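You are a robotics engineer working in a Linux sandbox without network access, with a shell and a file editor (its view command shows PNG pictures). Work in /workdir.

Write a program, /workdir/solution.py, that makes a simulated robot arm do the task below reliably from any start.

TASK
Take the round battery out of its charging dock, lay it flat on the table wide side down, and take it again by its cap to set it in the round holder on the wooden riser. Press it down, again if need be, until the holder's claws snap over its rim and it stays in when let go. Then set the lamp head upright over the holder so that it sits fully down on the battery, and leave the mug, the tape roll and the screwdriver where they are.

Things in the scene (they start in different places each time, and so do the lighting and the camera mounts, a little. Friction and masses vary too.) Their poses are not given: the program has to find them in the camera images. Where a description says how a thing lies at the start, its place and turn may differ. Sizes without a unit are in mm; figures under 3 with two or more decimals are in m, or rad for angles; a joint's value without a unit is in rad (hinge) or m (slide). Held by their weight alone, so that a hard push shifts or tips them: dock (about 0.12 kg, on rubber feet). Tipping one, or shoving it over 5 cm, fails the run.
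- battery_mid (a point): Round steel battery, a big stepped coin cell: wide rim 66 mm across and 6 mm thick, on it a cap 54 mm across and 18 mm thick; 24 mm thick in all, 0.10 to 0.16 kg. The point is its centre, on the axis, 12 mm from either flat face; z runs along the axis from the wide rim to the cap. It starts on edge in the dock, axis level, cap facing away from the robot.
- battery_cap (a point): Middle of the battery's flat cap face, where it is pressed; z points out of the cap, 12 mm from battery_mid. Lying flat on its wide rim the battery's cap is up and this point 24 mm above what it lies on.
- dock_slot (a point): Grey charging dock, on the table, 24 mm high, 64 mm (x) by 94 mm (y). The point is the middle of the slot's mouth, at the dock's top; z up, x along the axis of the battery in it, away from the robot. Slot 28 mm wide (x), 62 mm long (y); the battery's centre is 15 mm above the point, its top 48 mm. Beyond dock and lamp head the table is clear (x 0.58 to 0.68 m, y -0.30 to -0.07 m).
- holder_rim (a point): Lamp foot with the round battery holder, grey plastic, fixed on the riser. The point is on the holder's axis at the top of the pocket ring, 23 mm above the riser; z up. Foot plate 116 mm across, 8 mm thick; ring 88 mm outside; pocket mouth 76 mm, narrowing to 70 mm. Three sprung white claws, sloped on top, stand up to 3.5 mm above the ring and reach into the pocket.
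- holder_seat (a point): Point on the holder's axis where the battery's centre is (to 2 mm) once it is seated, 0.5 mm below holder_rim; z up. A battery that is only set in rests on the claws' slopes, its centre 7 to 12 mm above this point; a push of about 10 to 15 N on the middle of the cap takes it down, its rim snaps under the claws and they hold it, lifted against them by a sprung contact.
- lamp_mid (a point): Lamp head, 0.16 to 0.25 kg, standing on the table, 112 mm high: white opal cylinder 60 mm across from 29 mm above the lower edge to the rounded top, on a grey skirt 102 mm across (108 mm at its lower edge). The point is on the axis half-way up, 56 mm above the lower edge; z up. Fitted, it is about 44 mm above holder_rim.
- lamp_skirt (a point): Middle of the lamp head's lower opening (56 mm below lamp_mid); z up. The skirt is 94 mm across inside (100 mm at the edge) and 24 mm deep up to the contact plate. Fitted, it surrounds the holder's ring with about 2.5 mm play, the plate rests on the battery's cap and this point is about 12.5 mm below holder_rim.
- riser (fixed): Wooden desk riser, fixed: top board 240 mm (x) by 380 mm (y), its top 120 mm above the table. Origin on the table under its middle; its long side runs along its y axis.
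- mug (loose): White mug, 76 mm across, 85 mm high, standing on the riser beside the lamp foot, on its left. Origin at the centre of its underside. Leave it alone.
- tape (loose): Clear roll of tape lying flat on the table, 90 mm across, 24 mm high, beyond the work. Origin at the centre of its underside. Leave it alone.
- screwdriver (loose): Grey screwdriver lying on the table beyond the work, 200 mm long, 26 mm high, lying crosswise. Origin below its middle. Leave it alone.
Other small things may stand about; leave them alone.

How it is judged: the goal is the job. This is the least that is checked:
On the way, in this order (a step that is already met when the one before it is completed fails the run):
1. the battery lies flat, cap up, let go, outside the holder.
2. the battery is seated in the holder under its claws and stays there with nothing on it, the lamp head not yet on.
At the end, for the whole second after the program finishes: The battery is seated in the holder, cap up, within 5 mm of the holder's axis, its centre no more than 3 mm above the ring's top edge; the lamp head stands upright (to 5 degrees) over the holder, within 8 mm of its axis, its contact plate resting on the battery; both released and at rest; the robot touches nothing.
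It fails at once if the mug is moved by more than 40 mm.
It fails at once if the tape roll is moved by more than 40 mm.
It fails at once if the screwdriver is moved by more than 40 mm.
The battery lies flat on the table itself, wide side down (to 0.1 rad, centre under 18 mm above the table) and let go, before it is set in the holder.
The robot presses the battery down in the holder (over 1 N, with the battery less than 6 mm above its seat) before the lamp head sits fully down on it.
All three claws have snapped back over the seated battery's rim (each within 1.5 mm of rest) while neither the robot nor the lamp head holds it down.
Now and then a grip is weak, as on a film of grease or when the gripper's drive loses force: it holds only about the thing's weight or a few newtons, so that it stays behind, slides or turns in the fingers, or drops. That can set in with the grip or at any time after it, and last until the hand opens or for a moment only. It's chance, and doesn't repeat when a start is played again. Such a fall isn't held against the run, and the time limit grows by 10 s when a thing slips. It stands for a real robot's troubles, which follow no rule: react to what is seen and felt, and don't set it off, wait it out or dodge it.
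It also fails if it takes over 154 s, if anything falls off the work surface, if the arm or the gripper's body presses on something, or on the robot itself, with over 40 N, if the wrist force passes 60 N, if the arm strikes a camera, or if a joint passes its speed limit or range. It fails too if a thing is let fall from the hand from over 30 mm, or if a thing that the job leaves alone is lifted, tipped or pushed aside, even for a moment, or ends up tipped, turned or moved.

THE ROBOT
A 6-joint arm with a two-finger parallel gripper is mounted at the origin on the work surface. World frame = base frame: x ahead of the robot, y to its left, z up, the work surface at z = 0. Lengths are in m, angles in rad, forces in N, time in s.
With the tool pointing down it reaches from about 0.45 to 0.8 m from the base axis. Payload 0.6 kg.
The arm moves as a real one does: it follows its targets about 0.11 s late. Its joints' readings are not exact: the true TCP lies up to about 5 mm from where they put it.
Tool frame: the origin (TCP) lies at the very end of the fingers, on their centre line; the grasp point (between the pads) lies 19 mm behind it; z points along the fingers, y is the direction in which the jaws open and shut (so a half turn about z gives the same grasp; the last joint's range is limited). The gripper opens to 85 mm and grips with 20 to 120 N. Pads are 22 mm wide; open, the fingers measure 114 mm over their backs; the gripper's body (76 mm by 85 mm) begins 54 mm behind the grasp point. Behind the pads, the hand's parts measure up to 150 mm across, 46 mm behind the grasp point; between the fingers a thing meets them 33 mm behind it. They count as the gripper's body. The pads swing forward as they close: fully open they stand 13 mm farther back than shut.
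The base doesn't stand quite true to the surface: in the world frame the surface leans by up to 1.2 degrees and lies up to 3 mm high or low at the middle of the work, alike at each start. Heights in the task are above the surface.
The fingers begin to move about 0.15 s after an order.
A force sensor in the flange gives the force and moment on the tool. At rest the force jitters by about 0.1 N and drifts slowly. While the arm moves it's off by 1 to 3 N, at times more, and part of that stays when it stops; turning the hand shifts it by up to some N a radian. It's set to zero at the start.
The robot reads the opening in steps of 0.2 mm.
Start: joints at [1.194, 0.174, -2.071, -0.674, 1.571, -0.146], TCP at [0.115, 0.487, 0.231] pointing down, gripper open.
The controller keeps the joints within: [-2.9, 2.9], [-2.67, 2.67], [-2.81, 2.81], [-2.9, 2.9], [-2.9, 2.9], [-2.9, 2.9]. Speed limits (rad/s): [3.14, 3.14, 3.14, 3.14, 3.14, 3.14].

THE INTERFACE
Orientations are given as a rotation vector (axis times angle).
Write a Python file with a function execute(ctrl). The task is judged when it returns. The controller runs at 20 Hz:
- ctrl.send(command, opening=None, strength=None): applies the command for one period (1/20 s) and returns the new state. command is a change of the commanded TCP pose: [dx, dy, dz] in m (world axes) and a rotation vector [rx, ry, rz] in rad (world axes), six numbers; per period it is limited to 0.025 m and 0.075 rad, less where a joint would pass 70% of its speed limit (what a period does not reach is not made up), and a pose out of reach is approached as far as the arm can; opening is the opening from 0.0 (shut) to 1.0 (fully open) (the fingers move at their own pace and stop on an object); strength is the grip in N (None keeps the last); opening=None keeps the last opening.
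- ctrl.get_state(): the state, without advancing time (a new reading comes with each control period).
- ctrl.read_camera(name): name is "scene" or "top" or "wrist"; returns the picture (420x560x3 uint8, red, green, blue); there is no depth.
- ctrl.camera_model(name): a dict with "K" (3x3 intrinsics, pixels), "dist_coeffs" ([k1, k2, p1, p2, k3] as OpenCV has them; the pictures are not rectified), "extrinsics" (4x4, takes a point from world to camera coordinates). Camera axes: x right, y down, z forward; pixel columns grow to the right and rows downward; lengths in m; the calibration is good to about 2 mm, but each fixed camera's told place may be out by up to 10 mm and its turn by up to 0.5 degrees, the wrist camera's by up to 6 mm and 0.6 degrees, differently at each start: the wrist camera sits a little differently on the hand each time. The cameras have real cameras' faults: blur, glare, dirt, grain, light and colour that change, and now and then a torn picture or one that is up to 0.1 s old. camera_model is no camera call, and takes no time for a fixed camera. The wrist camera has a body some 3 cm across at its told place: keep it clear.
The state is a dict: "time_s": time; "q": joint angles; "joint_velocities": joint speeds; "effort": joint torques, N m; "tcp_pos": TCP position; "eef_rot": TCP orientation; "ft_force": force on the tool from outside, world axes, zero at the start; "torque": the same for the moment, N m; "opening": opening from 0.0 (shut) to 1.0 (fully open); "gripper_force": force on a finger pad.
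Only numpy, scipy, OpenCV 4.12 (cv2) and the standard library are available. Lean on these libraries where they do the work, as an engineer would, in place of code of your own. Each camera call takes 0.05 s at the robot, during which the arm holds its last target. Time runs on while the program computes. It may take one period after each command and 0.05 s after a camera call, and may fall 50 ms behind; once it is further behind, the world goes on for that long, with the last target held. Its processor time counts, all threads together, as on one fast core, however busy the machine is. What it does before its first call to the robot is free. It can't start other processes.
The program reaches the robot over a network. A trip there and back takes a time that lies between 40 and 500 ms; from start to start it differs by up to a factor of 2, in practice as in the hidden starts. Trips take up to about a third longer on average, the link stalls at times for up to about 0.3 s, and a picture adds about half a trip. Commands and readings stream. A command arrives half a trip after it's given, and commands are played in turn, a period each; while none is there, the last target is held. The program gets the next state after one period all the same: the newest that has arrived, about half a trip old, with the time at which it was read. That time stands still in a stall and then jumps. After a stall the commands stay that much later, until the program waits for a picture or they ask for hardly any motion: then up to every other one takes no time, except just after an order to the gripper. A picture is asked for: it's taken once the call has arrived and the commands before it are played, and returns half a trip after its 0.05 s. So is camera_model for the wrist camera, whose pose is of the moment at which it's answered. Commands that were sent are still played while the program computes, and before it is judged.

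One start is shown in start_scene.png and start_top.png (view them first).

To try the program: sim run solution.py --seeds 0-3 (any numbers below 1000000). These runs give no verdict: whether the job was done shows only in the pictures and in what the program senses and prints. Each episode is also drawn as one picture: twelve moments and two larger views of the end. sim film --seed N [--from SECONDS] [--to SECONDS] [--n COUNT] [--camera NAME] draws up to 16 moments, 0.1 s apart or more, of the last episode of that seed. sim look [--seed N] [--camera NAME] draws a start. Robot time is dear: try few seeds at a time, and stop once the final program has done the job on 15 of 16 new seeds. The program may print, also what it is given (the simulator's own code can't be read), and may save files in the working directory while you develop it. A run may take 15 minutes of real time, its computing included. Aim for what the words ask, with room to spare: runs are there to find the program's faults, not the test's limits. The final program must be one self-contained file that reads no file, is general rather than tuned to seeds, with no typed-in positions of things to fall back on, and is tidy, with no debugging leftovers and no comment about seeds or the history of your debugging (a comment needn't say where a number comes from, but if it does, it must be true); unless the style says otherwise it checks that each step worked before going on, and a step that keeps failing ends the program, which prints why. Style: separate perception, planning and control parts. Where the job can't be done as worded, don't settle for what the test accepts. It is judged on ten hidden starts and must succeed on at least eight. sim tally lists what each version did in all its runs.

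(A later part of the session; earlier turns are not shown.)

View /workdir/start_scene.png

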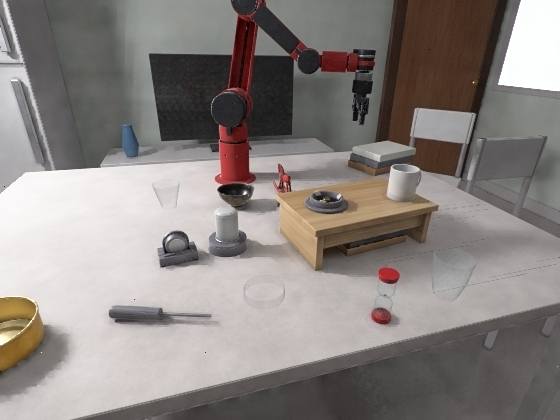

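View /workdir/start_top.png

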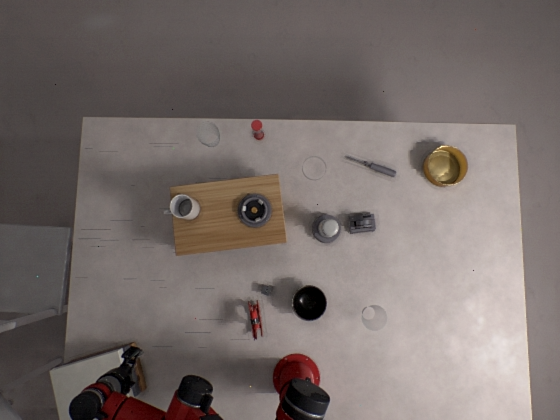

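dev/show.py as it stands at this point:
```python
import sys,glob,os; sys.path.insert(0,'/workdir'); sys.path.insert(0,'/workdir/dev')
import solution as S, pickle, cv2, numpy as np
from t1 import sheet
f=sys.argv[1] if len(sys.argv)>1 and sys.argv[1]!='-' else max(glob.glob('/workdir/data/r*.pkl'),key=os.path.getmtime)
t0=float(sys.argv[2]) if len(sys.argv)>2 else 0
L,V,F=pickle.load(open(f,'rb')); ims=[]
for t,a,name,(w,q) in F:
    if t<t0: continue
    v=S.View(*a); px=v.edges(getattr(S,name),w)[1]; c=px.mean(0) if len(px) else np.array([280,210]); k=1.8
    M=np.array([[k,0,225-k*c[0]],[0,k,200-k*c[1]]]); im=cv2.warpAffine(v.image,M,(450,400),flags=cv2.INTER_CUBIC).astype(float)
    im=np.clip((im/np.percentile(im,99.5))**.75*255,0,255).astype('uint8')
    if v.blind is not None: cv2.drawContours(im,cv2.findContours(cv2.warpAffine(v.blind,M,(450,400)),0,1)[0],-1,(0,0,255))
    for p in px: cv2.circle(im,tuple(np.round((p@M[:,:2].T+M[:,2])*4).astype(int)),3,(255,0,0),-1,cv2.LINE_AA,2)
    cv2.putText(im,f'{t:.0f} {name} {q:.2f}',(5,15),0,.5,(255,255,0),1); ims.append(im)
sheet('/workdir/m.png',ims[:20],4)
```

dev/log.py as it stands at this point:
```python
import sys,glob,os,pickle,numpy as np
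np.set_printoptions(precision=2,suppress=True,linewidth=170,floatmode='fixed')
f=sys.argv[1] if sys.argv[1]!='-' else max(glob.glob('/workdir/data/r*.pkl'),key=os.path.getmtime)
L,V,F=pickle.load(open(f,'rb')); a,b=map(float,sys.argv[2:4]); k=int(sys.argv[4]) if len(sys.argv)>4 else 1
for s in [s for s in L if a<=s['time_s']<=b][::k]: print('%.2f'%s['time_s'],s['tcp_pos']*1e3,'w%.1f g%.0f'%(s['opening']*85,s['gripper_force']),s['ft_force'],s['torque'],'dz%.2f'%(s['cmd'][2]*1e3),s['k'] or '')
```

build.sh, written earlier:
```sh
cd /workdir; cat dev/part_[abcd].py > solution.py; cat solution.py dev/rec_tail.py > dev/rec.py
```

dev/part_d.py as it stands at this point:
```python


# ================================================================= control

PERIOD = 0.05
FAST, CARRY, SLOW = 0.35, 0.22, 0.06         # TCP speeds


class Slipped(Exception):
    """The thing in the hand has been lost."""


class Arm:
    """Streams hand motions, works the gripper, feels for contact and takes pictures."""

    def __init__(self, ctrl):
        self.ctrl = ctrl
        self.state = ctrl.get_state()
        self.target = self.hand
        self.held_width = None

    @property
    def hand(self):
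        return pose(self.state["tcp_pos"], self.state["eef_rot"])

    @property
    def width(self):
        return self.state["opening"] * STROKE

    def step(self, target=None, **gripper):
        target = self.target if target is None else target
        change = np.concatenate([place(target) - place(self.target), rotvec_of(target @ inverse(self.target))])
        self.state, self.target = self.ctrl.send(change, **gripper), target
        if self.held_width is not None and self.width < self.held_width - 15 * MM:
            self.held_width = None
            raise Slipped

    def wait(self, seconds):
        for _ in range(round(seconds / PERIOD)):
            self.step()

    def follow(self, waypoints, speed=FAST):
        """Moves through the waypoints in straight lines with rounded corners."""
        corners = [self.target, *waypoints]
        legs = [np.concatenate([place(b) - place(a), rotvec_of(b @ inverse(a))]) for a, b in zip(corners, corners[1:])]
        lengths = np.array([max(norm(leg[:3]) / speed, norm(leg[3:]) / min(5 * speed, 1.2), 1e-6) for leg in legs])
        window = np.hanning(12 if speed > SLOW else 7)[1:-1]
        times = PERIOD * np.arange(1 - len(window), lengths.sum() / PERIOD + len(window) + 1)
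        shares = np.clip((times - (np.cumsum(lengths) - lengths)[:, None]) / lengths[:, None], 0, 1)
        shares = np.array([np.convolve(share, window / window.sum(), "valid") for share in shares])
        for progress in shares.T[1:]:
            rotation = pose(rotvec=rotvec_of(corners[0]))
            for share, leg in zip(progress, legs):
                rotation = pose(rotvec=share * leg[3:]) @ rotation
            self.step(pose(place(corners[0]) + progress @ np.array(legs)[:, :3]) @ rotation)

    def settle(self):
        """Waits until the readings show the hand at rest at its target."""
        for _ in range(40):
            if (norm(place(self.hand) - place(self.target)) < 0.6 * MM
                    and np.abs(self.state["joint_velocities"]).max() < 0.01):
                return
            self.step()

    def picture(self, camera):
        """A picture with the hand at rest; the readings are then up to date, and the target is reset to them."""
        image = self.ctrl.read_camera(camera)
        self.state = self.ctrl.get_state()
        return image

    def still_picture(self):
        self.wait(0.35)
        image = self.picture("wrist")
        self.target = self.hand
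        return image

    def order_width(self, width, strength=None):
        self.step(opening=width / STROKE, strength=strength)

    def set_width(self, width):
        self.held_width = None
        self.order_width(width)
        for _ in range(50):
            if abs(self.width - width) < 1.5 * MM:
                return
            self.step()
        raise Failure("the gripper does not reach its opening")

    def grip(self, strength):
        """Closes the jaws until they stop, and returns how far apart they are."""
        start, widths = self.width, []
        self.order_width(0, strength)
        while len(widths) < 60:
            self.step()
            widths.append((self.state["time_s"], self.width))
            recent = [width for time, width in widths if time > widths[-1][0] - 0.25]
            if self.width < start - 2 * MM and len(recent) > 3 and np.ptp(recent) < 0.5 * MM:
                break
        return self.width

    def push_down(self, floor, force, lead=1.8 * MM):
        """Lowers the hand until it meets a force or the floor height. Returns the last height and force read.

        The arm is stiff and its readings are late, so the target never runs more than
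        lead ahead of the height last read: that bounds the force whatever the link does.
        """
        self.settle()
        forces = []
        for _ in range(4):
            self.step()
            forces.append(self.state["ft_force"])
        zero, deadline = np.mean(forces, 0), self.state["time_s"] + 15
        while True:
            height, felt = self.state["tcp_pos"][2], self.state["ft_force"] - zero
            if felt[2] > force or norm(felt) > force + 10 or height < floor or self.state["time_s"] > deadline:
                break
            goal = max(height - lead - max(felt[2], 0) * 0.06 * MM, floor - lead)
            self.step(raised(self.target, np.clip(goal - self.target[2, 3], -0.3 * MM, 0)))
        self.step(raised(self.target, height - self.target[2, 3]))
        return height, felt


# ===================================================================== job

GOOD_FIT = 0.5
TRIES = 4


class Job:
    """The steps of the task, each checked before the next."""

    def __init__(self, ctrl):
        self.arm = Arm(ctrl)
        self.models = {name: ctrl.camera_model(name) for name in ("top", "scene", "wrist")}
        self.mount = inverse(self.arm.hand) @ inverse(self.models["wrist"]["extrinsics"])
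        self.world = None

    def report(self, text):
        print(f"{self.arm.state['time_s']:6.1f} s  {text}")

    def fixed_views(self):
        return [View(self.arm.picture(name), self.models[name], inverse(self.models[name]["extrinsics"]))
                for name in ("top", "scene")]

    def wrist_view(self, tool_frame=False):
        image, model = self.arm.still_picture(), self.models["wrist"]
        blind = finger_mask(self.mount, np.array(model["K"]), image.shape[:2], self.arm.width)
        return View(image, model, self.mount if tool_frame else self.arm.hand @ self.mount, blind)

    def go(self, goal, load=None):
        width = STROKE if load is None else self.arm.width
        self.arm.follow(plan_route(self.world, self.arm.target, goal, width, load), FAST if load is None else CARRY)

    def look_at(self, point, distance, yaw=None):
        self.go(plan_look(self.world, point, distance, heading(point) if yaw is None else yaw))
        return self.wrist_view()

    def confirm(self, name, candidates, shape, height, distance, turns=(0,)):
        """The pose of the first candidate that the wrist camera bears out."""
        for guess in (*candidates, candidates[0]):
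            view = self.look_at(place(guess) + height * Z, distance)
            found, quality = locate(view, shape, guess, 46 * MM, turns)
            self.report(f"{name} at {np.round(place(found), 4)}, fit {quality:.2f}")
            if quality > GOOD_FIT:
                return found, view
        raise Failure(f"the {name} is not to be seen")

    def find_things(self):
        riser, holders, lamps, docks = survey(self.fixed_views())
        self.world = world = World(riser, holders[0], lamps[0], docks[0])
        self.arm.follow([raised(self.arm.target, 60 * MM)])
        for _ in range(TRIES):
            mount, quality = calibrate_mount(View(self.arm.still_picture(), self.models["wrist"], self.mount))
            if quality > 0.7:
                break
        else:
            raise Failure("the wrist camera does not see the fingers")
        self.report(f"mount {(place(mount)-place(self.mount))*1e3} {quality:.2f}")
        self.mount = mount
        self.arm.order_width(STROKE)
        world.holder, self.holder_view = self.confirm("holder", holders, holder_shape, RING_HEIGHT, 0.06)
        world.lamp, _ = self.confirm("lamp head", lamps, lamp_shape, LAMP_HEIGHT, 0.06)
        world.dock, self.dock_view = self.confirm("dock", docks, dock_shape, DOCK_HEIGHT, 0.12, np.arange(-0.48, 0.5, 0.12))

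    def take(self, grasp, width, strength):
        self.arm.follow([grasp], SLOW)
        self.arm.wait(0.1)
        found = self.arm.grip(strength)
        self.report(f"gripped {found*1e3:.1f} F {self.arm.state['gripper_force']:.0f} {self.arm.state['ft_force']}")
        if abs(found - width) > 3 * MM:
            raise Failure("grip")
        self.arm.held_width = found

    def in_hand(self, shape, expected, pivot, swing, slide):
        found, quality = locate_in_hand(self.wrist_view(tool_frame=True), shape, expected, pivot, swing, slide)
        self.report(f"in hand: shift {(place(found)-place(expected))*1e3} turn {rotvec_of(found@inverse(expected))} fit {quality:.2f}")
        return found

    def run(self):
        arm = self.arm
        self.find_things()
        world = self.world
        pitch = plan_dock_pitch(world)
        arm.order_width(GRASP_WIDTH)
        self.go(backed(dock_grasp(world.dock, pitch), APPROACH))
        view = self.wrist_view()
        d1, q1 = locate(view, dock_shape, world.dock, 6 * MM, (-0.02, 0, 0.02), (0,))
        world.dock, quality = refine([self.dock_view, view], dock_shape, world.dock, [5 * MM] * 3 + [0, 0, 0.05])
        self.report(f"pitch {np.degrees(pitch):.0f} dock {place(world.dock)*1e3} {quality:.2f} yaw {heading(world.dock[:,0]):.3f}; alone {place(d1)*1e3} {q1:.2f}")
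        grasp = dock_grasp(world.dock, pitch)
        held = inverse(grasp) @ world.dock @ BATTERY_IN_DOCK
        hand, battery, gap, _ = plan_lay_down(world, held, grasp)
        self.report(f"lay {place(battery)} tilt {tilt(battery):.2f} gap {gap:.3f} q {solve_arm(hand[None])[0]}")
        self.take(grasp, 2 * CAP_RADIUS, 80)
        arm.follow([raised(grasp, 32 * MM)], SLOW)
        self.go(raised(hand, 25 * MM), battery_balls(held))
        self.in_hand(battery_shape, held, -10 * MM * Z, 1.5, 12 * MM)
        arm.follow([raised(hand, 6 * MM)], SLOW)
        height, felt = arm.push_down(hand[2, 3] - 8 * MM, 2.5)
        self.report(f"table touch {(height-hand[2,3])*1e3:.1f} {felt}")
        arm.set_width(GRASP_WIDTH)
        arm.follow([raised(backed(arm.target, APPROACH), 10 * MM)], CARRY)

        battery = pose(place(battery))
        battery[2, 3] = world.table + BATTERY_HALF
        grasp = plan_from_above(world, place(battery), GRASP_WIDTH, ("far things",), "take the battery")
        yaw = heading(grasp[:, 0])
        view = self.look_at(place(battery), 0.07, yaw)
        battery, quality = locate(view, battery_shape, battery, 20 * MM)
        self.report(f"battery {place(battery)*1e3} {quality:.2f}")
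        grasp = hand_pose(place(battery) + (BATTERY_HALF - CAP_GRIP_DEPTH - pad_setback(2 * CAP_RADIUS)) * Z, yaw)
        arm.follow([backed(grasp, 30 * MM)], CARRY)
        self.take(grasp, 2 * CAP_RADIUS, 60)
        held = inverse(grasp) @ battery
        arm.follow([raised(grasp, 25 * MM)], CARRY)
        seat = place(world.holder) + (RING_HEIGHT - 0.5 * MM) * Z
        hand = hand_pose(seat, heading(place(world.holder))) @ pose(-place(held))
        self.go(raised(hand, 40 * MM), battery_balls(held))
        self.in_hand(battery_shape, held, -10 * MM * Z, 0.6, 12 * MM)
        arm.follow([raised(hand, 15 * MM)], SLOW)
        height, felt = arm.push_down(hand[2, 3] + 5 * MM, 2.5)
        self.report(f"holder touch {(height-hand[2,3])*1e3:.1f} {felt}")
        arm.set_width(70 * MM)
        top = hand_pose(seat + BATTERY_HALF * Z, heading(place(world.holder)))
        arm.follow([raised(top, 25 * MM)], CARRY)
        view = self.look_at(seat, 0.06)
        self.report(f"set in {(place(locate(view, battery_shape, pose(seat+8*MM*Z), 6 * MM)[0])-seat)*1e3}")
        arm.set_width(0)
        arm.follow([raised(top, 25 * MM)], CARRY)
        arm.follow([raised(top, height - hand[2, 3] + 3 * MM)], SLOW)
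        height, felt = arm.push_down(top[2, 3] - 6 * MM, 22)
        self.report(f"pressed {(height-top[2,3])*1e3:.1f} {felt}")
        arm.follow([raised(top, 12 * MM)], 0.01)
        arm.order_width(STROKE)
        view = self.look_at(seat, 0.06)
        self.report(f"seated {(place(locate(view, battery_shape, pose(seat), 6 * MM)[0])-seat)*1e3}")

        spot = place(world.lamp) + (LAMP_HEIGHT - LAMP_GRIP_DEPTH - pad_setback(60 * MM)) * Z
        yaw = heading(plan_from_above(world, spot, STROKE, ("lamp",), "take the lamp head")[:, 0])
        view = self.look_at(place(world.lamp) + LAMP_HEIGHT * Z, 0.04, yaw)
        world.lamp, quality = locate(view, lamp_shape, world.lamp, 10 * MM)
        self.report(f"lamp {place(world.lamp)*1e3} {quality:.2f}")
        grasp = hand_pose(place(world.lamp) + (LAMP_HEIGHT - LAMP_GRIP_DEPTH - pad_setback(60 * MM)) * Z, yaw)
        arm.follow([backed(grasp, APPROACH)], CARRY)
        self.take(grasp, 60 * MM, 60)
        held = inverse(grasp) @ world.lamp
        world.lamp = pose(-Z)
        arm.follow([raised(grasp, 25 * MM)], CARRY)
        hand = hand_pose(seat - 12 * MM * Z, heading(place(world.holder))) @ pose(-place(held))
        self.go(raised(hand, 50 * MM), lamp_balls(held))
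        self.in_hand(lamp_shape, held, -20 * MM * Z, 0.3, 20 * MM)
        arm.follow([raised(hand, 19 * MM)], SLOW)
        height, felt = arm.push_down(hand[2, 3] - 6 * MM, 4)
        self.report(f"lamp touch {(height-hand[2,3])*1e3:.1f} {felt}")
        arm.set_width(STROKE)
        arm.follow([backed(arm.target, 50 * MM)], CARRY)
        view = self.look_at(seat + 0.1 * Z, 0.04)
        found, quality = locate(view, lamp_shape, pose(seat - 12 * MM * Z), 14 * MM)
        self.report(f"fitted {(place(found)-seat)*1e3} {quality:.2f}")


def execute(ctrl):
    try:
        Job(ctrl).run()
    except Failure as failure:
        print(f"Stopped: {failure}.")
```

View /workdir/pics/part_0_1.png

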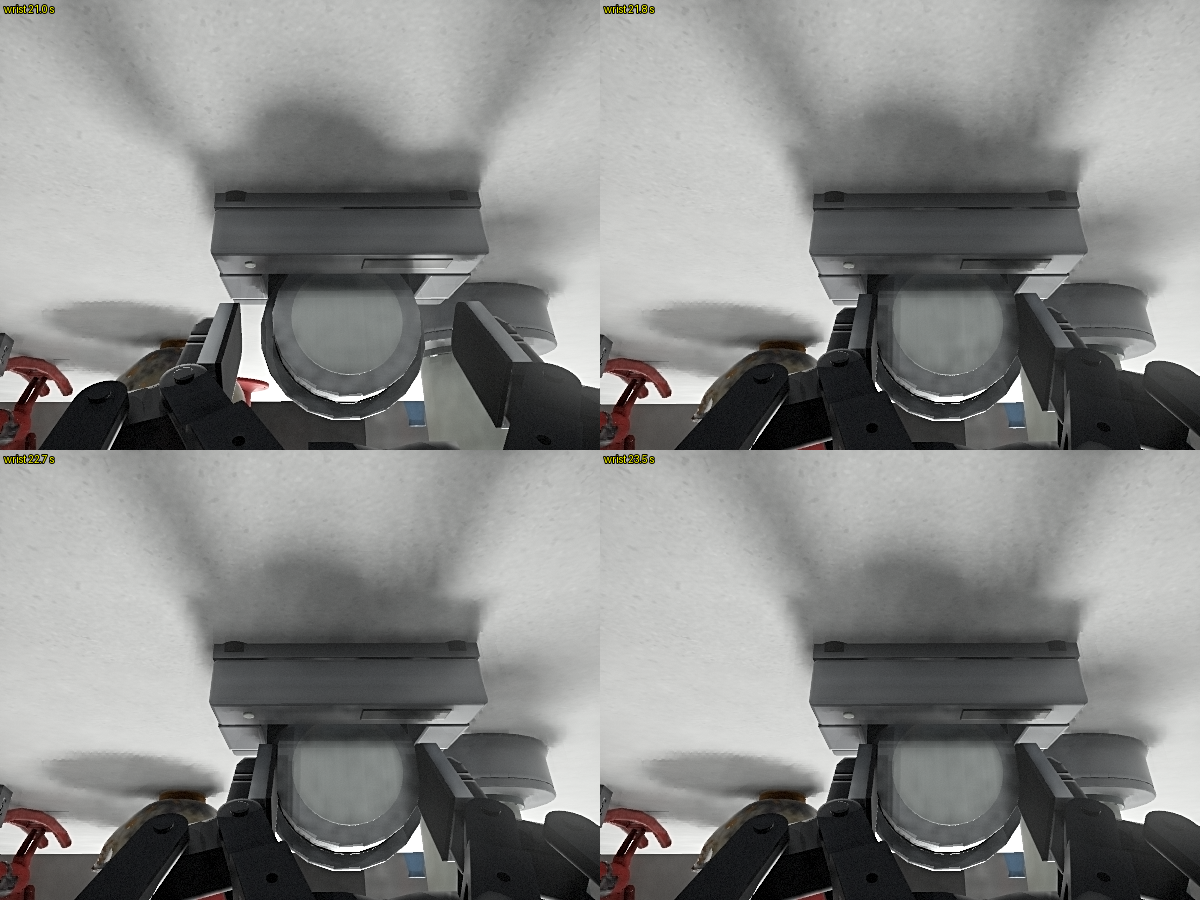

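```bash
cd /workdir; sed -i 's/if abs(found - width) > 3 \* MM:/if abs(found - width + 2 * MM) > 4 * MM:/; s/2 \* CAP_RADIUS, 80/2 * CAP_RADIUS, 60/' dev/part_d.py; sh dev/build.sh; time sim run dev/rec.py --seeds 1; python3 dev/show.py - 18
```

View /workdir/m.png

```text
seed 1: ran (81.34 s, 4.58 s of it while the program computed)
  peaks (forces smoothed over 0.04 s; joint_speed as a share of its limit): {'wrist_N': 9.96, 'joint_speed': 0.62}
  printed:
       7.3 s  mount [ 2.935  3.364 -0.799] 0.98
      10.7 s  holder at [0.583 0.2   0.122], fit 0.78
      13.9 s  lamp head at [ 0.369 -0.256  0.002], fit 0.74
      16.2 s  dock at [ 0.488 -0.172  0.003], fit 0.79
      19.4 s  pitch 45 dock [ 488.048 -172.066    2.586] 0.80 yaw -0.055; alone [ 489.104 -172.027    2.941] 0.81
      19.4 s  lay [ 0.6   -0.232  0.015] tilt 0.00 gap 0.026 q [[-0.723  0.996 -1.566 -0.678  2.304 -2.022]]
      21.8 s  gripped 50.9 F 63 [-1.909  0.381  3.802]
      26.1 s  in hand: shift [-0.357  0.324  1.425] turn [ 0.002 -0.005  0.002] fit 0.90
      30.8 s  table touch -0.1 [-0.772  0.452  3.608]
      35.6 s  battery [ 600.506 -232.857   12.538] 0.73
      38.5 s  gripped 52.8 F 22 [-6.01   0.985  0.363]
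      43.5 s  in hand: shift [ 0.318 -0.333  0.773] turn [-0.016 -0.289  0.   ] fit 0.80
      46.7 s  holder touch 13.0 [-0.783  0.309  2.5  ]
      50.1 s  set in [ 0.728  0.362 14.527]
      68.3 s  pressed 0.7 [-2.633 -0.904  9.471]
      71.7 s  seated [ 0.008 -0.012  2.488]
      74.8 s  lamp [ 369.647 -256.515    1.48 ] 0.78
      77.8 s  gripped 58.9 F 34 [-6.8    1.805 -0.087]
    Traceback (most recent call last):
      File "/workdir/dev/rec.py", line 973, in execute
        try: _execute(P())
             ~~~~~~~~^^^^^
      File "/workdir/dev/rec.py", line 949, in execute
        Job(ctrl).run()
        ~~~~~~~~~~~~~^^
      File "/workdir/dev/rec.py", line 935, in run
        self.go(raised(hand, 50 * MM), lamp_balls(held))
        ~~~~~~~^^^^^^^^^^^^^^^^^^^^^^^^^^^^^^^^^^^^^^^^^
      File "/workdir/dev/rec.py", line 817, in go
        self.arm.follow(plan_route(self.world, self.arm.target, goal, width, load), FAST if load is None else CARRY)
        ~~~~~~~~~~~~~~~^^^^^^^^^^^^^^^^^^^^^^^^^^^^^^^^^^^^^^^^^^^^^^^^^^^^^^^^^^^^^^^^^^^^^^^^^^^^^^^^^^^^^^^^^^^^^
      File "/workdir/dev/rec.py", line 720, in follow
        self.step(pose(place(corners[0]) + progress @ np.array(legs)[:, :3]) @ rotation)
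        ~~~~~~~~~^^^^^^^^^^^^^^^^^^^^^^^^^^^^^^^^^^^^^^^^^^^^^^^^^^^^^^^^^^^^^^^^^^^^^^^
      File "/workdir/dev/rec.py", line 701, in step
        raise Slipped
    program.Slipped
    /workdir/data/r218859604.pkl
seed 1 drawn, picture: /workdir/pics/film_25_1.png
1 run

real	2m1.332s
user	0m0.034s
sys	0m0.000s
```

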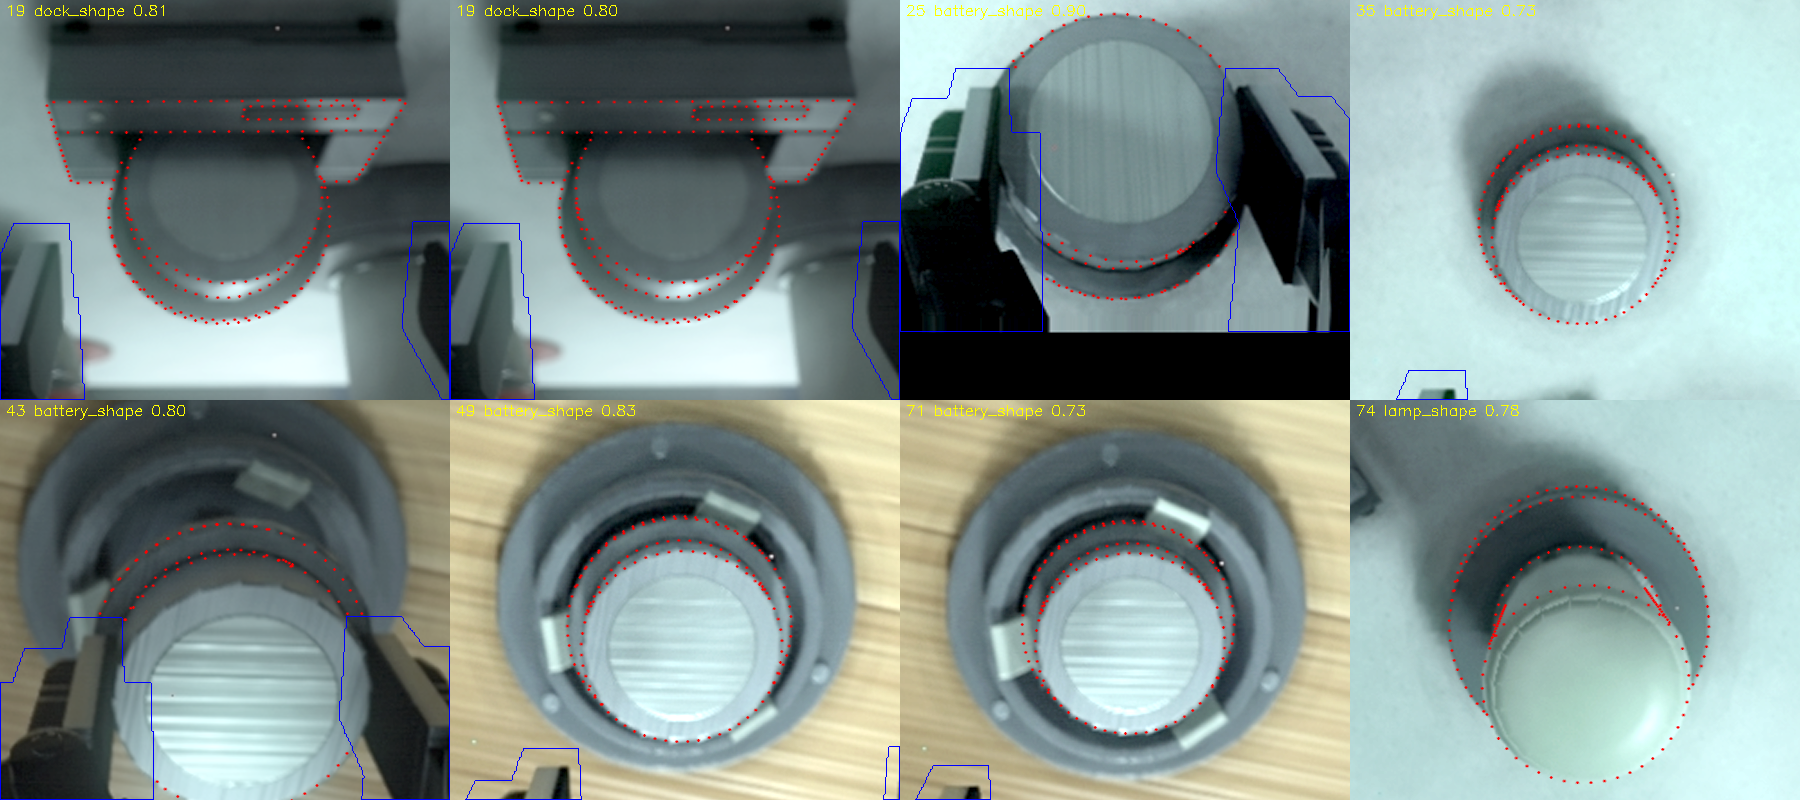

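```bash
cd /workdir; python3 dev/log.py - 38 40 2; echo; python3 dev/log.py - 52.5 70 6; echo; python3 dev/log.py - 77.3 82; sim film --seed 1 --from 77.5 --to 81.3 --n 8
```

View /workdir/pics/film_25_1.png

```text
38.03 [ 600.63 -232.98    7.73] w56.0 g0 [-6.54  1.51  0.05] [ 0.00  0.03 -0.05] dz0.00 
38.12 [ 601.44 -233.35    8.60] w51.3 g65 [-5.78  1.34 -0.17] [-0.02 -0.03 -0.04] dz0.00 
38.23 [ 601.19 -233.20    8.33] w51.3 g65 [-5.87  1.50  0.94] [-0.00  0.01 -0.05] dz0.00 
38.33 [ 600.85 -233.04    7.90] w52.6 g27 [-5.94  1.00  0.58] [ 0.01 -0.02 -0.05] dz0.00 
38.42 [ 600.76 -233.01    7.87] w52.8 g22 [-5.87  0.93  0.12] [-0.01 -0.00 -0.07] dz0.00 
38.52 [ 600.73 -233.00    7.87] w52.8 g22 [-6.01  0.99  0.36] [-0.01 -0.01 -0.05] dz0.00 
38.62 [ 600.71 -232.99    7.87] w52.8 g22 [-5.94  1.20  0.39] [-0.03 -0.02 -0.05] dz0.74 
38.69 [ 600.70 -232.99    7.86] w52.8 g22 [-5.81  1.05  0.44] [-0.04 -0.03 -0.03] dz2.96 
38.78 [ 600.68 -232.97    7.86] w52.8 g22 [-5.80  1.06  0.68] [-0.02 -0.03 -0.05] dz4.37 
38.91 [ 600.67 -232.97    7.86] w52.8 g22 [-5.74  1.17  1.00] [-0.04 -0.04 -0.04] dz3.33 
39.03 [ 600.65 -232.96    7.86] w52.8 g22 [-5.85  1.21  1.10] [-0.04 -0.04 -0.04] dz1.05 
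39.12 [ 600.64 -232.95    7.86] w52.8 g22 [-5.82  1.04  1.36] [-0.03 -0.06 -0.03] dz0.04 
39.21 [ 600.48 -232.88    7.86] w52.8 g22 [-5.60  1.14  1.23] [-0.07 -0.07 -0.05] dz0.16 
39.33 [ 598.35 -231.75    9.05] w52.8 g22 [-6.92  2.52 -2.46] [ 0.01  0.06 -0.03] dz1.89 
39.40 [ 598.82 -231.99   14.86] w52.8 g22 [-7.77  2.26 -2.08] [ 0.00  0.08 -0.05] dz5.50 
39.51 [ 600.89 -233.13   24.42] w52.8 g22 [-6.18  1.21 -0.58] [-0.01  0.02 -0.05] dz9.11 
39.60 [ 600.41 -232.75   29.39] w52.8 g22 [-6.46  1.49 -1.32] [ 0.02  0.05 -0.04] dz10.84 
39.73 [ 600.98 -233.09   33.16] w52.8 g22 [-6.37  1.57 -0.82] [-0.00  0.03 -0.04] dz11.00 
39.83 [ 600.02 -232.55   32.16] w52.8 g22 [-6.91  1.81 -1.64] [ 0.02  0.06 -0.06] dz10.96 
39.85 [ 599.97 -232.52   32.12] w52.8 g22 [-6.77  1.63 -1.64] [-0.00  0.06 -0.06] dz9.96 

52.52 [582.62 199.85 181.34] w0.0 g0 [-4.19 -0.57  0.46] [ 0.00  0.02 -0.01] dz0.00 
52.76 [584.09 200.14 178.73] w0.0 g0 [-4.01 -0.25  0.62] [-0.02  0.02 -0.01] dz0.00 
53.12 [582.85 199.90 172.55] w0.0 g0 [-4.33 -0.40 -0.08] [-0.00  0.02 -0.01] dz0.00 
53.41 [583.04 199.94 172.85] w0.0 g0 [-4.27 -0.69  0.47] [-0.01  0.02 -0.00] dz-0.30 
53.72 [582.94 199.88 172.72] w0.0 g0 [-4.36 -0.41  0.22] [-0.02  0.01 -0.01] dz-0.04 
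54.00 [582.82 199.85 172.46] w0.0 g0 [-4.20 -0.58  0.31] [-0.02  0.03  0.01] dz-0.08 
54.29 [582.77 199.82 170.83] w0.0 g0 [-4.23 -0.42  0.17] [-0.01  0.02 -0.01] dz-0.30 
54.61 [582.92 199.86 170.76] w0.0 g0 [-4.46 -0.64  0.11] [-0.01  0.02 -0.00] dz-0.00 
54.90 [583.06 199.88 169.92] w0.0 g1 [-4.82 -0.61  1.44] [-0.06  0.15 -0.00] dz-0.14 
55.19 [583.21 199.87 169.42] w0.0 g1 [-4.50 -0.06  2.35] [-0.05  0.10  0.02] dz-0.06 
55.48 [583.13 199.86 168.78] w0.0 g2 [-4.42 -0.55  3.26] [-0.10  0.12 -0.01] dz-0.04 
55.83 [583.27 199.94 168.09] w0.0 g2 [-4.18 -0.28  4.68] [-0.04  0.08 -0.00] dz-0.20 
56.11 [583.18 199.95 167.50] w0.0 g3 [-4.08 -0.31  5.47] [-0.02  0.04 -0.00] dz-0.14 
56.42 [583.31 199.99 166.86] w0.0 g3 [-4.37 -0.34  6.14] [-0.02  0.10  0.01] dz-0.01 
56.72 [583.45 200.00 166.49] w0.0 g3 [-4.44 -0.38  6.64] [-0.05  0.11  0.02] dz-0.05 
56.97 [583.64 200.05 166.18] w0.0 g4 [-5.50 -0.81  8.32] [-0.11  0.30  0.00] dz-0.04 
57.32 [582.40 200.03 163.93] w0.0 g2 [-5.06 -0.89  4.42] [-0.15  0.21 -0.01] dz-0.30 
57.62 [582.63 200.13 163.80] w0.0 g3 [-6.24 -0.50  5.58] [-0.08  0.43  0.01] dz-0.01 
57.91 [582.90 200.27 163.67] w-0.0 g3 [-6.55 -0.26  6.29] [-0.06  0.47  0.01] dz-0.05 
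58.16 [583.40 200.36 162.95] w-0.0 g4 [-6.94 -1.01  7.79] [-0.08  0.49 -0.01] dz-0.04 
58.52 [582.61 200.00 161.10] w0.0 g1 [-3.87 -0.22  2.27] [-0.02 -0.05 -0.01] dz-0.30 
58.83 [582.78 200.00 160.96] w-0.0 g2 [-4.99 -0.56  3.48] [-0.08  0.25  0.02] dz-0.10 
59.12 [583.03 200.09 159.81] w-0.0 g2 [-4.94 -0.91  4.04] [-0.05  0.20 -0.01] dz-0.24 
59.42 [583.01 200.06 159.30] w-0.0 g2 [-4.39 -0.11  4.07] [ 0.05  0.09 -0.00] dz-0.01 
59.71 [582.51 199.71 157.79] w0.0 g1 [-3.60 -0.02  2.91] [ 0.08 -0.11 -0.02] dz-0.30 
60.02 [583.10 199.80 157.63] w0.0 g3 [-5.57 -0.71  5.29] [-0.06  0.31 -0.01] dz-0.06 
60.30 [583.35 199.85 157.60] w0.0 g3 [-5.79 -0.96  6.33] [-0.08  0.36 -0.01] dz-0.01 
60.62 [584.19 200.02 157.55] w0.0 g4 [-6.49 -1.21  8.55] [-0.12  0.49  0.00] dz-0.03 
60.91 [584.22 200.03 157.55] w0.0 g4 [-6.38 -1.47  8.78] [-0.12  0.48 -0.01] dz-0.00 
61.22 [584.35 200.06 157.53] w0.0 g5 [-7.02 -1.21  9.48] [-0.12  0.52 -0.01] dz-0.01 
61.51 [584.38 200.06 157.53] w0.0 g5 [-6.81 -1.74  9.74] [-0.12  0.55 -0.00] dz0.00 
61.82 [584.39 200.07 157.53] w0.0 g5 [-6.93 -1.47  9.56] [-0.12  0.56  0.00] dz0.00 
62.11 [584.39 200.07 157.54] w0.0 g5 [-7.01 -1.53  9.57] [-0.14  0.56 -0.01] dz0.00 
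62.42 [584.39 200.07 157.54] w0.0 g5 [-6.91 -1.43  9.71] [-0.16  0.56 -0.01] dz0.00 
62.71 [584.39 200.07 157.54] w0.0 g5 [-6.90 -1.48  9.55] [-0.14  0.56 -0.01] dz0.00 
63.02 [584.39 200.07 157.53] w0.0 g5 [-6.83 -1.52  9.63] [-0.14  0.57 -0.02] dz0.00 
63.29 [584.39 200.07 157.54] w0.0 g5 [-6.89 -1.52  9.49] [-0.13  0.57  0.01] dz0.00 
63.61 [584.39 200.06 157.53] w0.0 g5 [-6.89 -1.40  9.61] [-0.15  0.58 -0.01] dz0.00 
63.92 [584.39 200.07 157.54] w0.0 g5 [-6.91 -1.41  9.53] [-0.15  0.56  0.00] dz0.00 
64.22 [584.39 200.06 157.53] w0.0 g5 [-6.98 -1.48  9.66] [-0.14  0.58 -0.01] dz0.00 
64.49 [584.39 200.07 157.54] w0.0 g5 [-6.94 -1.31  9.42] [-0.12  0.56 -0.00] dz0.00 
64.83 [584.39 200.07 157.54] w0.0 g5 [-6.82 -1.45  9.56] [-0.15  0.55 -0.00] dz0.00 
65.07 [584.39 200.07 157.54] w0.0 g5 [-6.94 -1.49  9.49] [-0.14  0.57 -0.01] dz0.00 
65.42 [584.39 200.07 157.54] w0.0 g5 [-6.84 -1.43  9.33] [-0.14  0.56 -0.03] dz0.00 
65.70 [584.39 200.07 157.54] w0.0 g5 [-7.00 -1.27  9.62] [-0.13  0.57 -0.00] dz0.00 
66.02 [584.39 200.06 157.53] w0.0 g5 [-6.83 -1.41  9.52] [-0.12  0.56 -0.02] dz0.00 
66.33 [584.39 200.07 157.53] w0.0 g5 [-6.93 -1.46  9.57] [-0.15  0.56  0.01] dz0.00 
66.61 [584.39 200.07 157.54] w0.0 g5 [-7.02 -1.34  9.60] [-0.13  0.56  0.00] dz0.00 
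66.92 [584.39 200.07 157.54] w0.0 g5 [-7.06 -1.50  9.64] [-0.14  0.57 -0.01] dz0.00 
67.21 [584.39 200.07 157.53] w0.0 g5 [-6.94 -1.27  9.46] [-0.13  0.58 -0.01] dz0.00 
67.46 [584.39 200.07 157.53] w0.0 g5 [-6.88 -1.38  9.54] [-0.12  0.56 -0.00] dz0.00 
67.81 [584.40 200.06 157.54] w0.0 g5 [-7.04 -1.23  9.43] [-0.14  0.57 -0.01] dz0.00 
68.06 [584.40 200.07 157.54] w0.0 g5 [-6.78 -1.40  9.69] [-0.13  0.57 -0.01] dz0.00 
68.39 [584.39 200.07 157.54] w0.0 g5 [-6.83 -1.32  9.58] [-0.13  0.57 -0.00] dz0.17 
68.68 [584.39 200.06 157.53] w0.0 g5 [-6.83 -1.39  9.49] [-0.15  0.56 -0.02] dz0.50 
69.02 [583.66 199.87 157.62] w0.0 g3 [-3.06 -0.54  5.79] [ 0.06 -0.22 -0.00] dz0.50 
69.32 [582.15 199.53 158.51] w0.0 g1 [-3.87 -0.77  2.92] [-0.00 -0.03 -0.01] dz0.50 
69.58 [582.16 199.55 161.44] w0.0 g0 [-4.40 -0.84  0.03] [-0.02  0.00 -0.01] dz0.11 
69.92 [582.83 199.70 165.79] w0.0 g0 [-4.42 -0.55 -0.02] [-0.01  0.02 -0.01] dz2.42 

77.34 [ 369.78 -256.71   70.55] w85.0 g0 [-6.96  2.61  0.40] [ 0.01  0.03 -0.07] dz0.00 
77.39 [ 369.73 -256.68   70.52] w82.7 g0 [-6.63  2.61  0.17] [ 0.02  0.04 -0.07] dz0.00 
77.43 [ 369.74 -256.67   70.52] w77.4 g0 [-6.84  2.67  0.28] [ 0.01  0.02 -0.06] dz0.00 
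77.48 [ 369.68 -256.62   70.47] w70.6 g0 [-6.99  2.58  0.57] [ 0.01  0.04 -0.07] dz0.00 
77.54 [ 369.67 -256.60   70.47] w62.3 g0 [-6.76  2.52  0.61] [-0.00  0.05 -0.08] dz0.00 
77.59 [ 370.21 -257.01   71.25] w58.5 g64 [-7.68  1.73 -0.95] [-0.09  0.17 -0.06] dz0.00 
77.64 [ 370.22 -256.94   70.93] w58.5 g65 [-5.73  1.69  1.74] [ 0.16 -0.19 -0.10] dz0.00 
77.69 [ 370.14 -256.86   70.97] w58.5 g65 [-7.44  1.83  3.51] [ 0.08  0.13 -0.05] dz0.00 
77.74 [ 370.10 -256.88   70.94] w58.5 g65 [-7.03  1.57  2.54] [ 0.16 -0.08 -0.08] dz0.00 
77.78 [ 370.13 -256.89   70.93] w58.5 g65 [-7.03  1.63  2.25] [-0.00  0.01 -0.09] dz0.00 
77.83 [ 369.98 -256.84   70.78] w58.9 g34 [-6.80  1.80 -0.09] [-0.02 -0.06 -0.07] dz0.00 
77.87 [ 369.81 -256.64   70.57] w59.4 g12 [-6.76  2.07  0.14] [-0.03 -0.03 -0.07] dz0.16 
77.92 [ 369.78 -256.60   70.54] w59.6 g7 [-6.98  2.48  0.49] [ 0.04  0.05 -0.07] dz0.74 
77.99 [ 369.78 -256.59   70.54] w59.6 g7 [-6.83  2.21  0.25] [-0.00  0.01 -0.07] dz1.77 
78.03 [ 369.78 -256.60   70.54] w59.6 g7 [-6.91  2.42  0.06] [-0.00  0.01 -0.08] dz2.96 
78.07 [ 369.78 -256.59   70.53] w59.6 g7 [-6.94  2.25  0.18] [-0.01  0.00 -0.09] dz3.93 
78.12 [ 369.77 -256.59   70.53] w59.6 g7 [-6.85  2.10  0.17] [-0.02 -0.01 -0.08] dz4.37 
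78.18 [ 369.78 -256.59   70.54] w59.6 g7 [-6.80  1.99  0.28] [-0.01 -0.00 -0.08] dz4.15 
78.22 [ 369.78 -256.59   70.53] w59.6 g7 [-6.86  2.04  0.12] [ 0.01  0.00 -0.06] dz3.33 
78.27 [ 369.77 -256.59   70.53] w59.6 g7 [-6.78  2.17  0.15] [ 0.00 -0.00 -0.10] dz2.18 
78.33 [ 369.77 -256.59   70.53] w59.6 g7 [-6.94  2.28  0.26] [ 0.01  0.03 -0.07] dz1.05 
78.38 [ 369.77 -256.60   70.54] w59.6 g7 [-6.77  2.17  0.33] [-0.01  0.01 -0.06] dz0.32 
78.44 [ 369.77 -256.59   70.53] w59.6 g7 [-6.86  2.05  0.28] [-0.01 -0.01 -0.07] dz0.04 
78.48 [ 369.76 -256.59   70.52] w59.6 g7 [-6.92  1.96  0.68] [-0.03 -0.01 -0.07] dz0.00 
78.53 [ 369.61 -256.48   70.39] w59.6 g7 [-6.53  1.76  0.62] [-0.07 -0.06 -0.06] dz0.16 
78.58 [ 369.12 -256.00   70.46] w59.6 g7 [-6.39  2.65 -1.10] [-0.03 -0.02 -0.05] dz0.74 
78.63 [ 368.63 -255.54   71.52] w59.6 g6 [-6.37  2.56 -0.87] [-0.02  0.04 -0.06] dz1.89 
78.69 [ 368.46 -255.43   74.72] w59.6 g6 [-6.77  2.62 -1.45] [-0.04  0.06 -0.05] dz3.54 
78.74 [ 368.45 -255.41   78.60] w59.6 g5 [-7.17  3.04 -1.16] [-0.04  0.08 -0.05] dz5.50 
78.75 [ 368.48 -255.44   79.32] w59.6 g5 [-7.01  3.24 -1.22] [-0.04  0.09 -0.06] dz7.46 
78.80 [ 368.77 -255.66   83.83] w59.6 g4 [-6.78  2.27 -0.52] [-0.01  0.03 -0.06] dz9.11 
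78.83 [ 368.97 -255.80   86.75] w59.6 g5 [-7.29  2.47 -0.44] [-0.01  0.06 -0.07] dz10.26 
78.88 [ 369.15 -255.94   89.91] w59.4 g6 [-7.08  2.44 -0.06] [ 0.01  0.04 -0.07] dz10.84 
78.92 [ 369.31 -256.06   92.76] w59.4 g7 [-6.93  2.05  0.02] [ 0.01  0.04 -0.06] dz11.00 
79.04 [ 369.43 -256.15   95.14] w59.1 g7 [-6.18  2.75 -0.89] [-0.01 -0.01 -0.04] dz11.00 
79.09 [ 369.41 -256.14   95.15] w59.1 g7 [-6.39  2.81 -0.32] [ 0.05  0.02 -0.04] dz11.00 
79.14 [ 369.41 -256.15   95.14] w59.1 g7 [-6.20  3.09  0.02] [ 0.07  0.03 -0.06] dz11.00 
79.19 [ 369.30 -256.11   95.19] w59.1 g7 [-5.89  2.33 -1.22] [-0.00 -0.06 -0.06] dz11.00 
79.20 [ 369.24 -256.08   95.21] w59.1 g7 [-6.04  2.38 -1.12] [ 0.01 -0.04 -0.06] dz10.93 
79.25 [ 368.86 -255.83   95.82] w59.1 g7 [-6.44  2.52 -1.44] [-0.02  0.02 -0.06] dz10.58 
79.33 [ 368.44 -255.55   99.96] w58.9 g7 [-7.29  2.44 -1.47] [-0.03  0.07 -0.04] dz9.74 
79.38 [ 368.47 -255.51  104.98] w56.2 g0 [-6.73  2.64 -1.17] [-0.00  0.03 -0.06] dz8.36 
79.43 [ 368.54 -255.56  111.91] w48.5 g0 [-7.05  2.73 -1.03] [-0.01  0.04 -0.07] dz6.57 
79.49 [ 368.58 -255.61  122.04] w39.6 g0 [-6.60  3.03 -0.06] [-0.00  0.05 -0.06] dz4.61 
picture: /workdir/pics/part_1_1.png
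```

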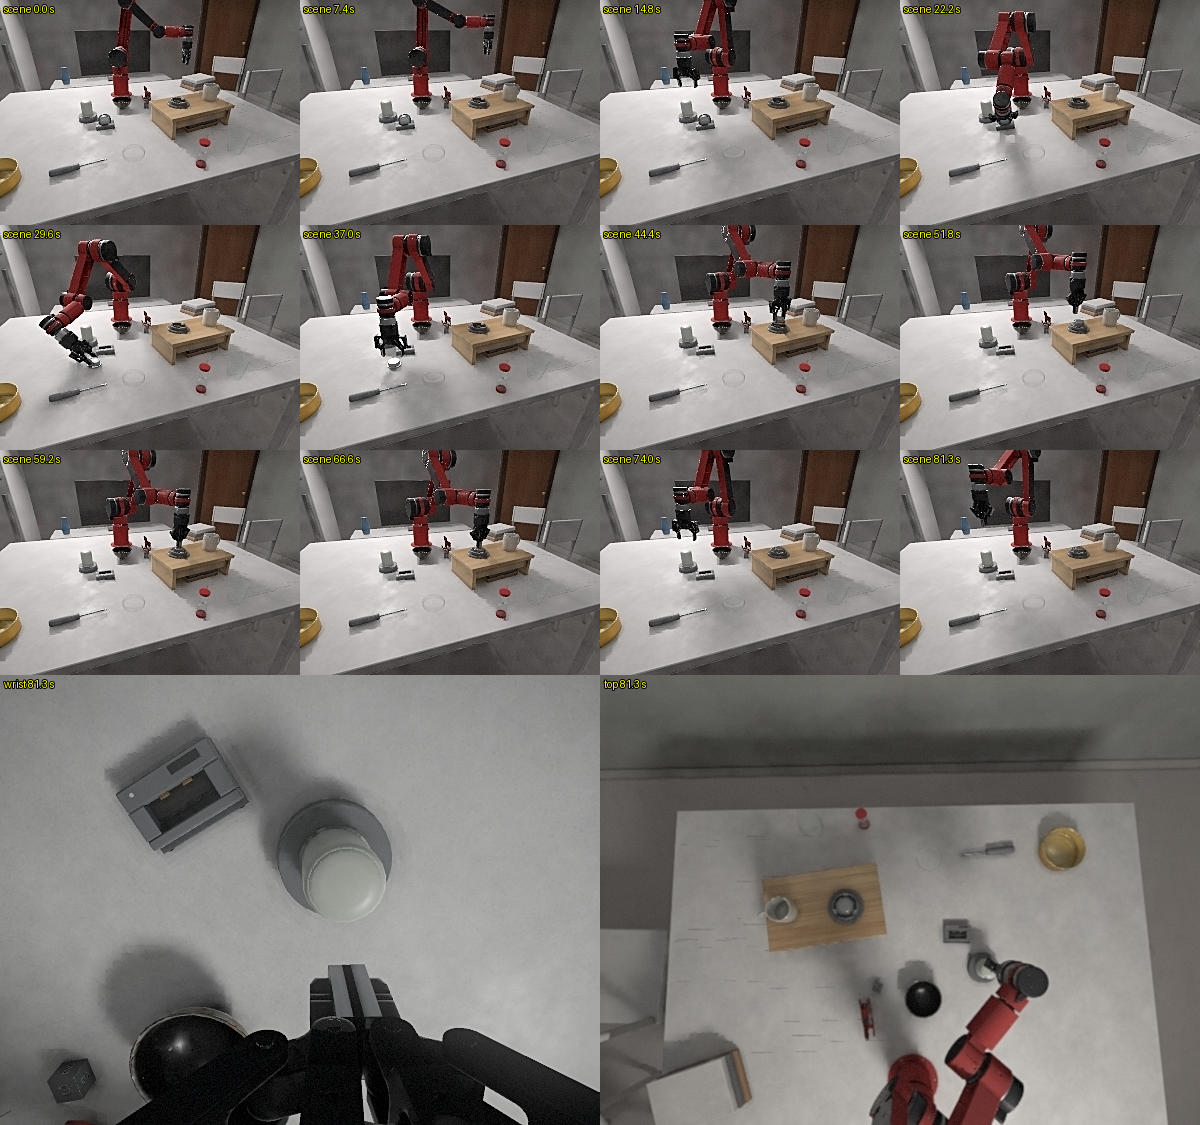

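```bash
cd /workdir; python3 dev/log.py - 21.4 32 8; echo; python3 dev/log.py - 39.5 48 6; sim film --seed 1 --from 38.5 --to 46.5 --n 6 --camera wrist; sim film --help
```

View /workdir/pics/part_2_1.png

```text
21.42 [ 490.44 -172.36   36.00] w68.1 g0 [-2.02  0.27  1.32] [-0.04 -0.53 -0.01] dz0.00 
21.87 [ 490.88 -172.62   36.43] w50.9 g63 [-1.94  0.12  4.44] [-0.02 -0.19 -0.00] dz1.00 
22.24 [ 490.88 -172.63   36.40] w50.9 g63 [-1.44  0.41  5.73] [ 0.02 -0.04 -0.05] dz3.00 
22.68 [ 488.60 -171.66   44.69] w50.9 g62 [-1.95  0.06  0.02] [-0.04 -0.69  0.00] dz-0.01 
23.07 [ 490.59 -172.50   67.16] w50.9 g62 [-2.38  0.86  0.27] [-0.05 -0.68 -0.02] dz-0.17 
23.48 [ 493.69 -173.67   67.19] w50.9 g62 [-2.39  0.30 -0.50] [-0.03 -0.68 -0.02] dz-0.17 
23.85 [ 515.46 -184.34   67.05] w50.9 g62 [-3.10 -0.58 -0.75] [-0.09 -0.42 -0.01] dz-0.17 
24.27 [ 542.03 -197.70   66.09] w50.9 g62 [-2.61 -1.17 -1.56] [-0.21 -0.13  0.00] dz-0.17 
24.66 [ 567.36 -210.53   65.28] w50.9 g62 [-2.72 -0.92 -3.20] [-0.39  0.07 -0.01] dz-3.09 
25.06 [ 592.29 -223.27   62.25] w50.9 g62 [-1.75 -1.53 -3.69] [-0.61  0.26  0.01] dz0.00 
26.33 [ 602.32 -227.23   41.84] w50.9 g62 [-0.70 -1.67 -4.05] [-0.70  0.30 -0.01] dz-2.75 
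26.76 [ 602.37 -227.20   41.83] w50.9 g62 [-1.00 -1.70 -4.05] [-0.68  0.30 -0.01] dz0.00 
27.15 [ 601.70 -226.63   25.68] w50.9 g62 [-0.98 -2.20 -4.29] [-0.72  0.31  0.01] dz0.00 
27.52 [ 602.23 -227.08   22.52] w50.9 g62 [-1.23 -1.59 -4.30] [-0.71  0.31  0.02] dz0.00 
27.92 [ 602.28 -227.11   22.58] w50.9 g62 [-1.16 -1.35 -4.19] [-0.70  0.30  0.02] dz-0.13 
28.35 [ 602.39 -227.21   22.52] w50.9 g62 [-0.53 -1.68 -3.86] [-0.71  0.29  0.00] dz0.00 
28.74 [ 602.08 -226.97   20.66] w50.9 g62 [-1.01 -1.53 -4.04] [-0.71  0.32  0.00] dz-0.10 
29.10 [ 602.13 -226.99   20.32] w50.9 g62 [-0.86 -1.39 -4.36] [-0.72  0.30 -0.00] dz-0.03 
29.56 [ 602.22 -227.07   18.76] w50.9 g62 [-0.67 -1.44 -3.77] [-0.69  0.28 -0.00] dz0.00 
29.93 [ 602.26 -227.04   18.03] w50.9 g62 [-1.06 -1.71 -3.96] [-0.70  0.29  0.00] dz-0.09 
30.35 [ 602.24 -226.99   16.74] w50.9 g62 [-1.12 -1.46 -3.75] [-0.67  0.30 -0.01] dz0.00 
30.76 [ 602.93 -227.28   16.60] w50.9 g63 [-1.94 -1.04  0.10] [-0.04  0.32  0.14] dz1.88 
31.12 [ 603.47 -227.46   16.55] w50.9 g63 [-2.53 -0.98  3.68] [0.49 0.37 0.25] dz0.00 
31.53 [ 602.05 -227.10   15.50] w60.4 g0 [-1.22 -1.58 -3.34] [-0.56  0.26  0.00] dz0.00 
31.92 [ 602.12 -227.10   16.31] w75.9 g0 [-1.26 -1.42 -3.12] [-0.57  0.26  0.01] dz5.71 

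39.51 [ 600.89 -233.13   24.42] w52.8 g22 [-6.18  1.21 -0.58] [-0.01  0.02 -0.05] dz9.11 
39.83 [ 600.02 -232.55   32.16] w52.8 g22 [-6.91  1.81 -1.64] [ 0.02  0.06 -0.06] dz10.96 
40.12 [ 599.40 -232.28   49.25] w52.8 g22 [-7.25  1.84 -2.36] [ 0.01  0.04 -0.04] dz3.22 
40.42 [ 598.55 -231.76  103.13] w52.8 g22 [-5.99  1.72 -2.20] [ 0.01  0.06 -0.04] dz0.18 
40.72 [ 599.91 -225.50  162.55] w52.8 g22 [-6.46  0.52 -1.21] [-0.08  0.06 -0.05] dz0.18 
41.02 [ 596.79 -167.27  172.34] w52.8 g22 [-5.87  2.05 -0.97] [ 0.01  0.03 -0.04] dz0.18 
41.27 [ 594.75 -114.13  173.62] w52.8 g22 [-5.48  0.87 -0.90] [-0.01  0.03 -0.04] dz0.18 
41.62 [591.49 -37.38 175.14] w52.8 g22 [-6.07  0.61 -1.94] [-0.02  0.03 -0.04] dz0.18 
41.93 [588.64  32.04 176.48] w52.8 g22 [-5.00  0.64 -0.48] [ 0.00  0.01 -0.01] dz0.16 
42.21 [585.82  92.35 178.21] w52.8 g22 [-4.88 -0.93 -0.49] [-0.02  0.04 -0.02] dz0.00 
42.52 [582.64 161.48 179.05] w52.8 g22 [-3.43  0.17 -0.57] [ 0.01  0.03 -0.01] dz0.00 
43.62 [582.72 199.78 179.89] w52.8 g22 [-4.18 -0.50 -0.99] [-0.02  0.03 -0.01] dz-2.00 
43.97 [582.71 199.86 179.90] w52.8 g22 [-4.20 -0.62 -1.03] [-0.04  0.03 -0.00] dz-2.82 
44.25 [583.32 200.03 178.94] w52.8 g22 [-4.25 -0.41 -1.02] [-0.02  0.01  0.00] dz0.00 
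44.57 [582.63 199.90 160.78] w52.8 g22 [-3.61 -0.68 -0.82] [-0.01  0.03  0.00] dz0.00 
44.81 [582.73 200.04 155.04] w52.8 g22 [-3.51 -0.42 -1.01] [-0.01  0.01 -0.02] dz0.00 
45.17 [582.76 200.04 155.07] w52.8 g22 [-4.52 -0.73 -0.55] [-0.03  0.02 -0.02] dz-0.30 
45.45 [582.79 200.08 155.12] w52.8 g22 [-3.97 -0.70 -0.87] [-0.01  0.02 -0.03] dz0.00 
45.76 [582.71 200.06 155.04] w52.8 g22 [-4.11 -0.73 -1.02] [-0.01  0.00 -0.02] dz0.00 
46.04 [582.82 200.18 153.73] w52.8 g22 [-4.06 -0.34 -0.35] [ 0.05 -0.00  0.01] dz-0.30 
46.38 [582.86 200.19 153.50] w52.8 g22 [-4.09 -0.10 -0.25] [ 0.07 -0.05  0.00] dz-0.02 
46.67 [583.03 200.23 153.07] w52.8 g23 [-4.97 -0.32  1.66] [ 0.02  0.11 -0.01] dz-0.13 
46.97 [583.13 200.21 152.36] w52.8 g23 [-4.20 -0.49  2.98] [ 0.04 -0.00 -0.00] dz0.00 
47.27 [582.84 200.13 151.61] w52.8 g24 [-4.14 -0.38  2.89] [ 0.01 -0.03  0.00] dz0.00 
47.53 [581.23 199.77 150.64] w66.8 g0 [-4.05 -0.35  0.22] [ 0.01  0.02 -0.01] dz0.00 
47.88 [582.34 199.95 152.60] w70.0 g0 [-3.95 -0.16  0.39] [-0.01 -0.00 -0.01] dz4.31 
picture: /workdir/pics/part_2_1.png
usage: sim film [-h] [--seed SEED] [--from START] [--to STOP] [--n N]
                [--camera CAMERA]

options:
  -h, --help       show this help message and exit
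  --seed SEED
  --from START
  --to STOP
  --n N
  --camera CAMERA
```

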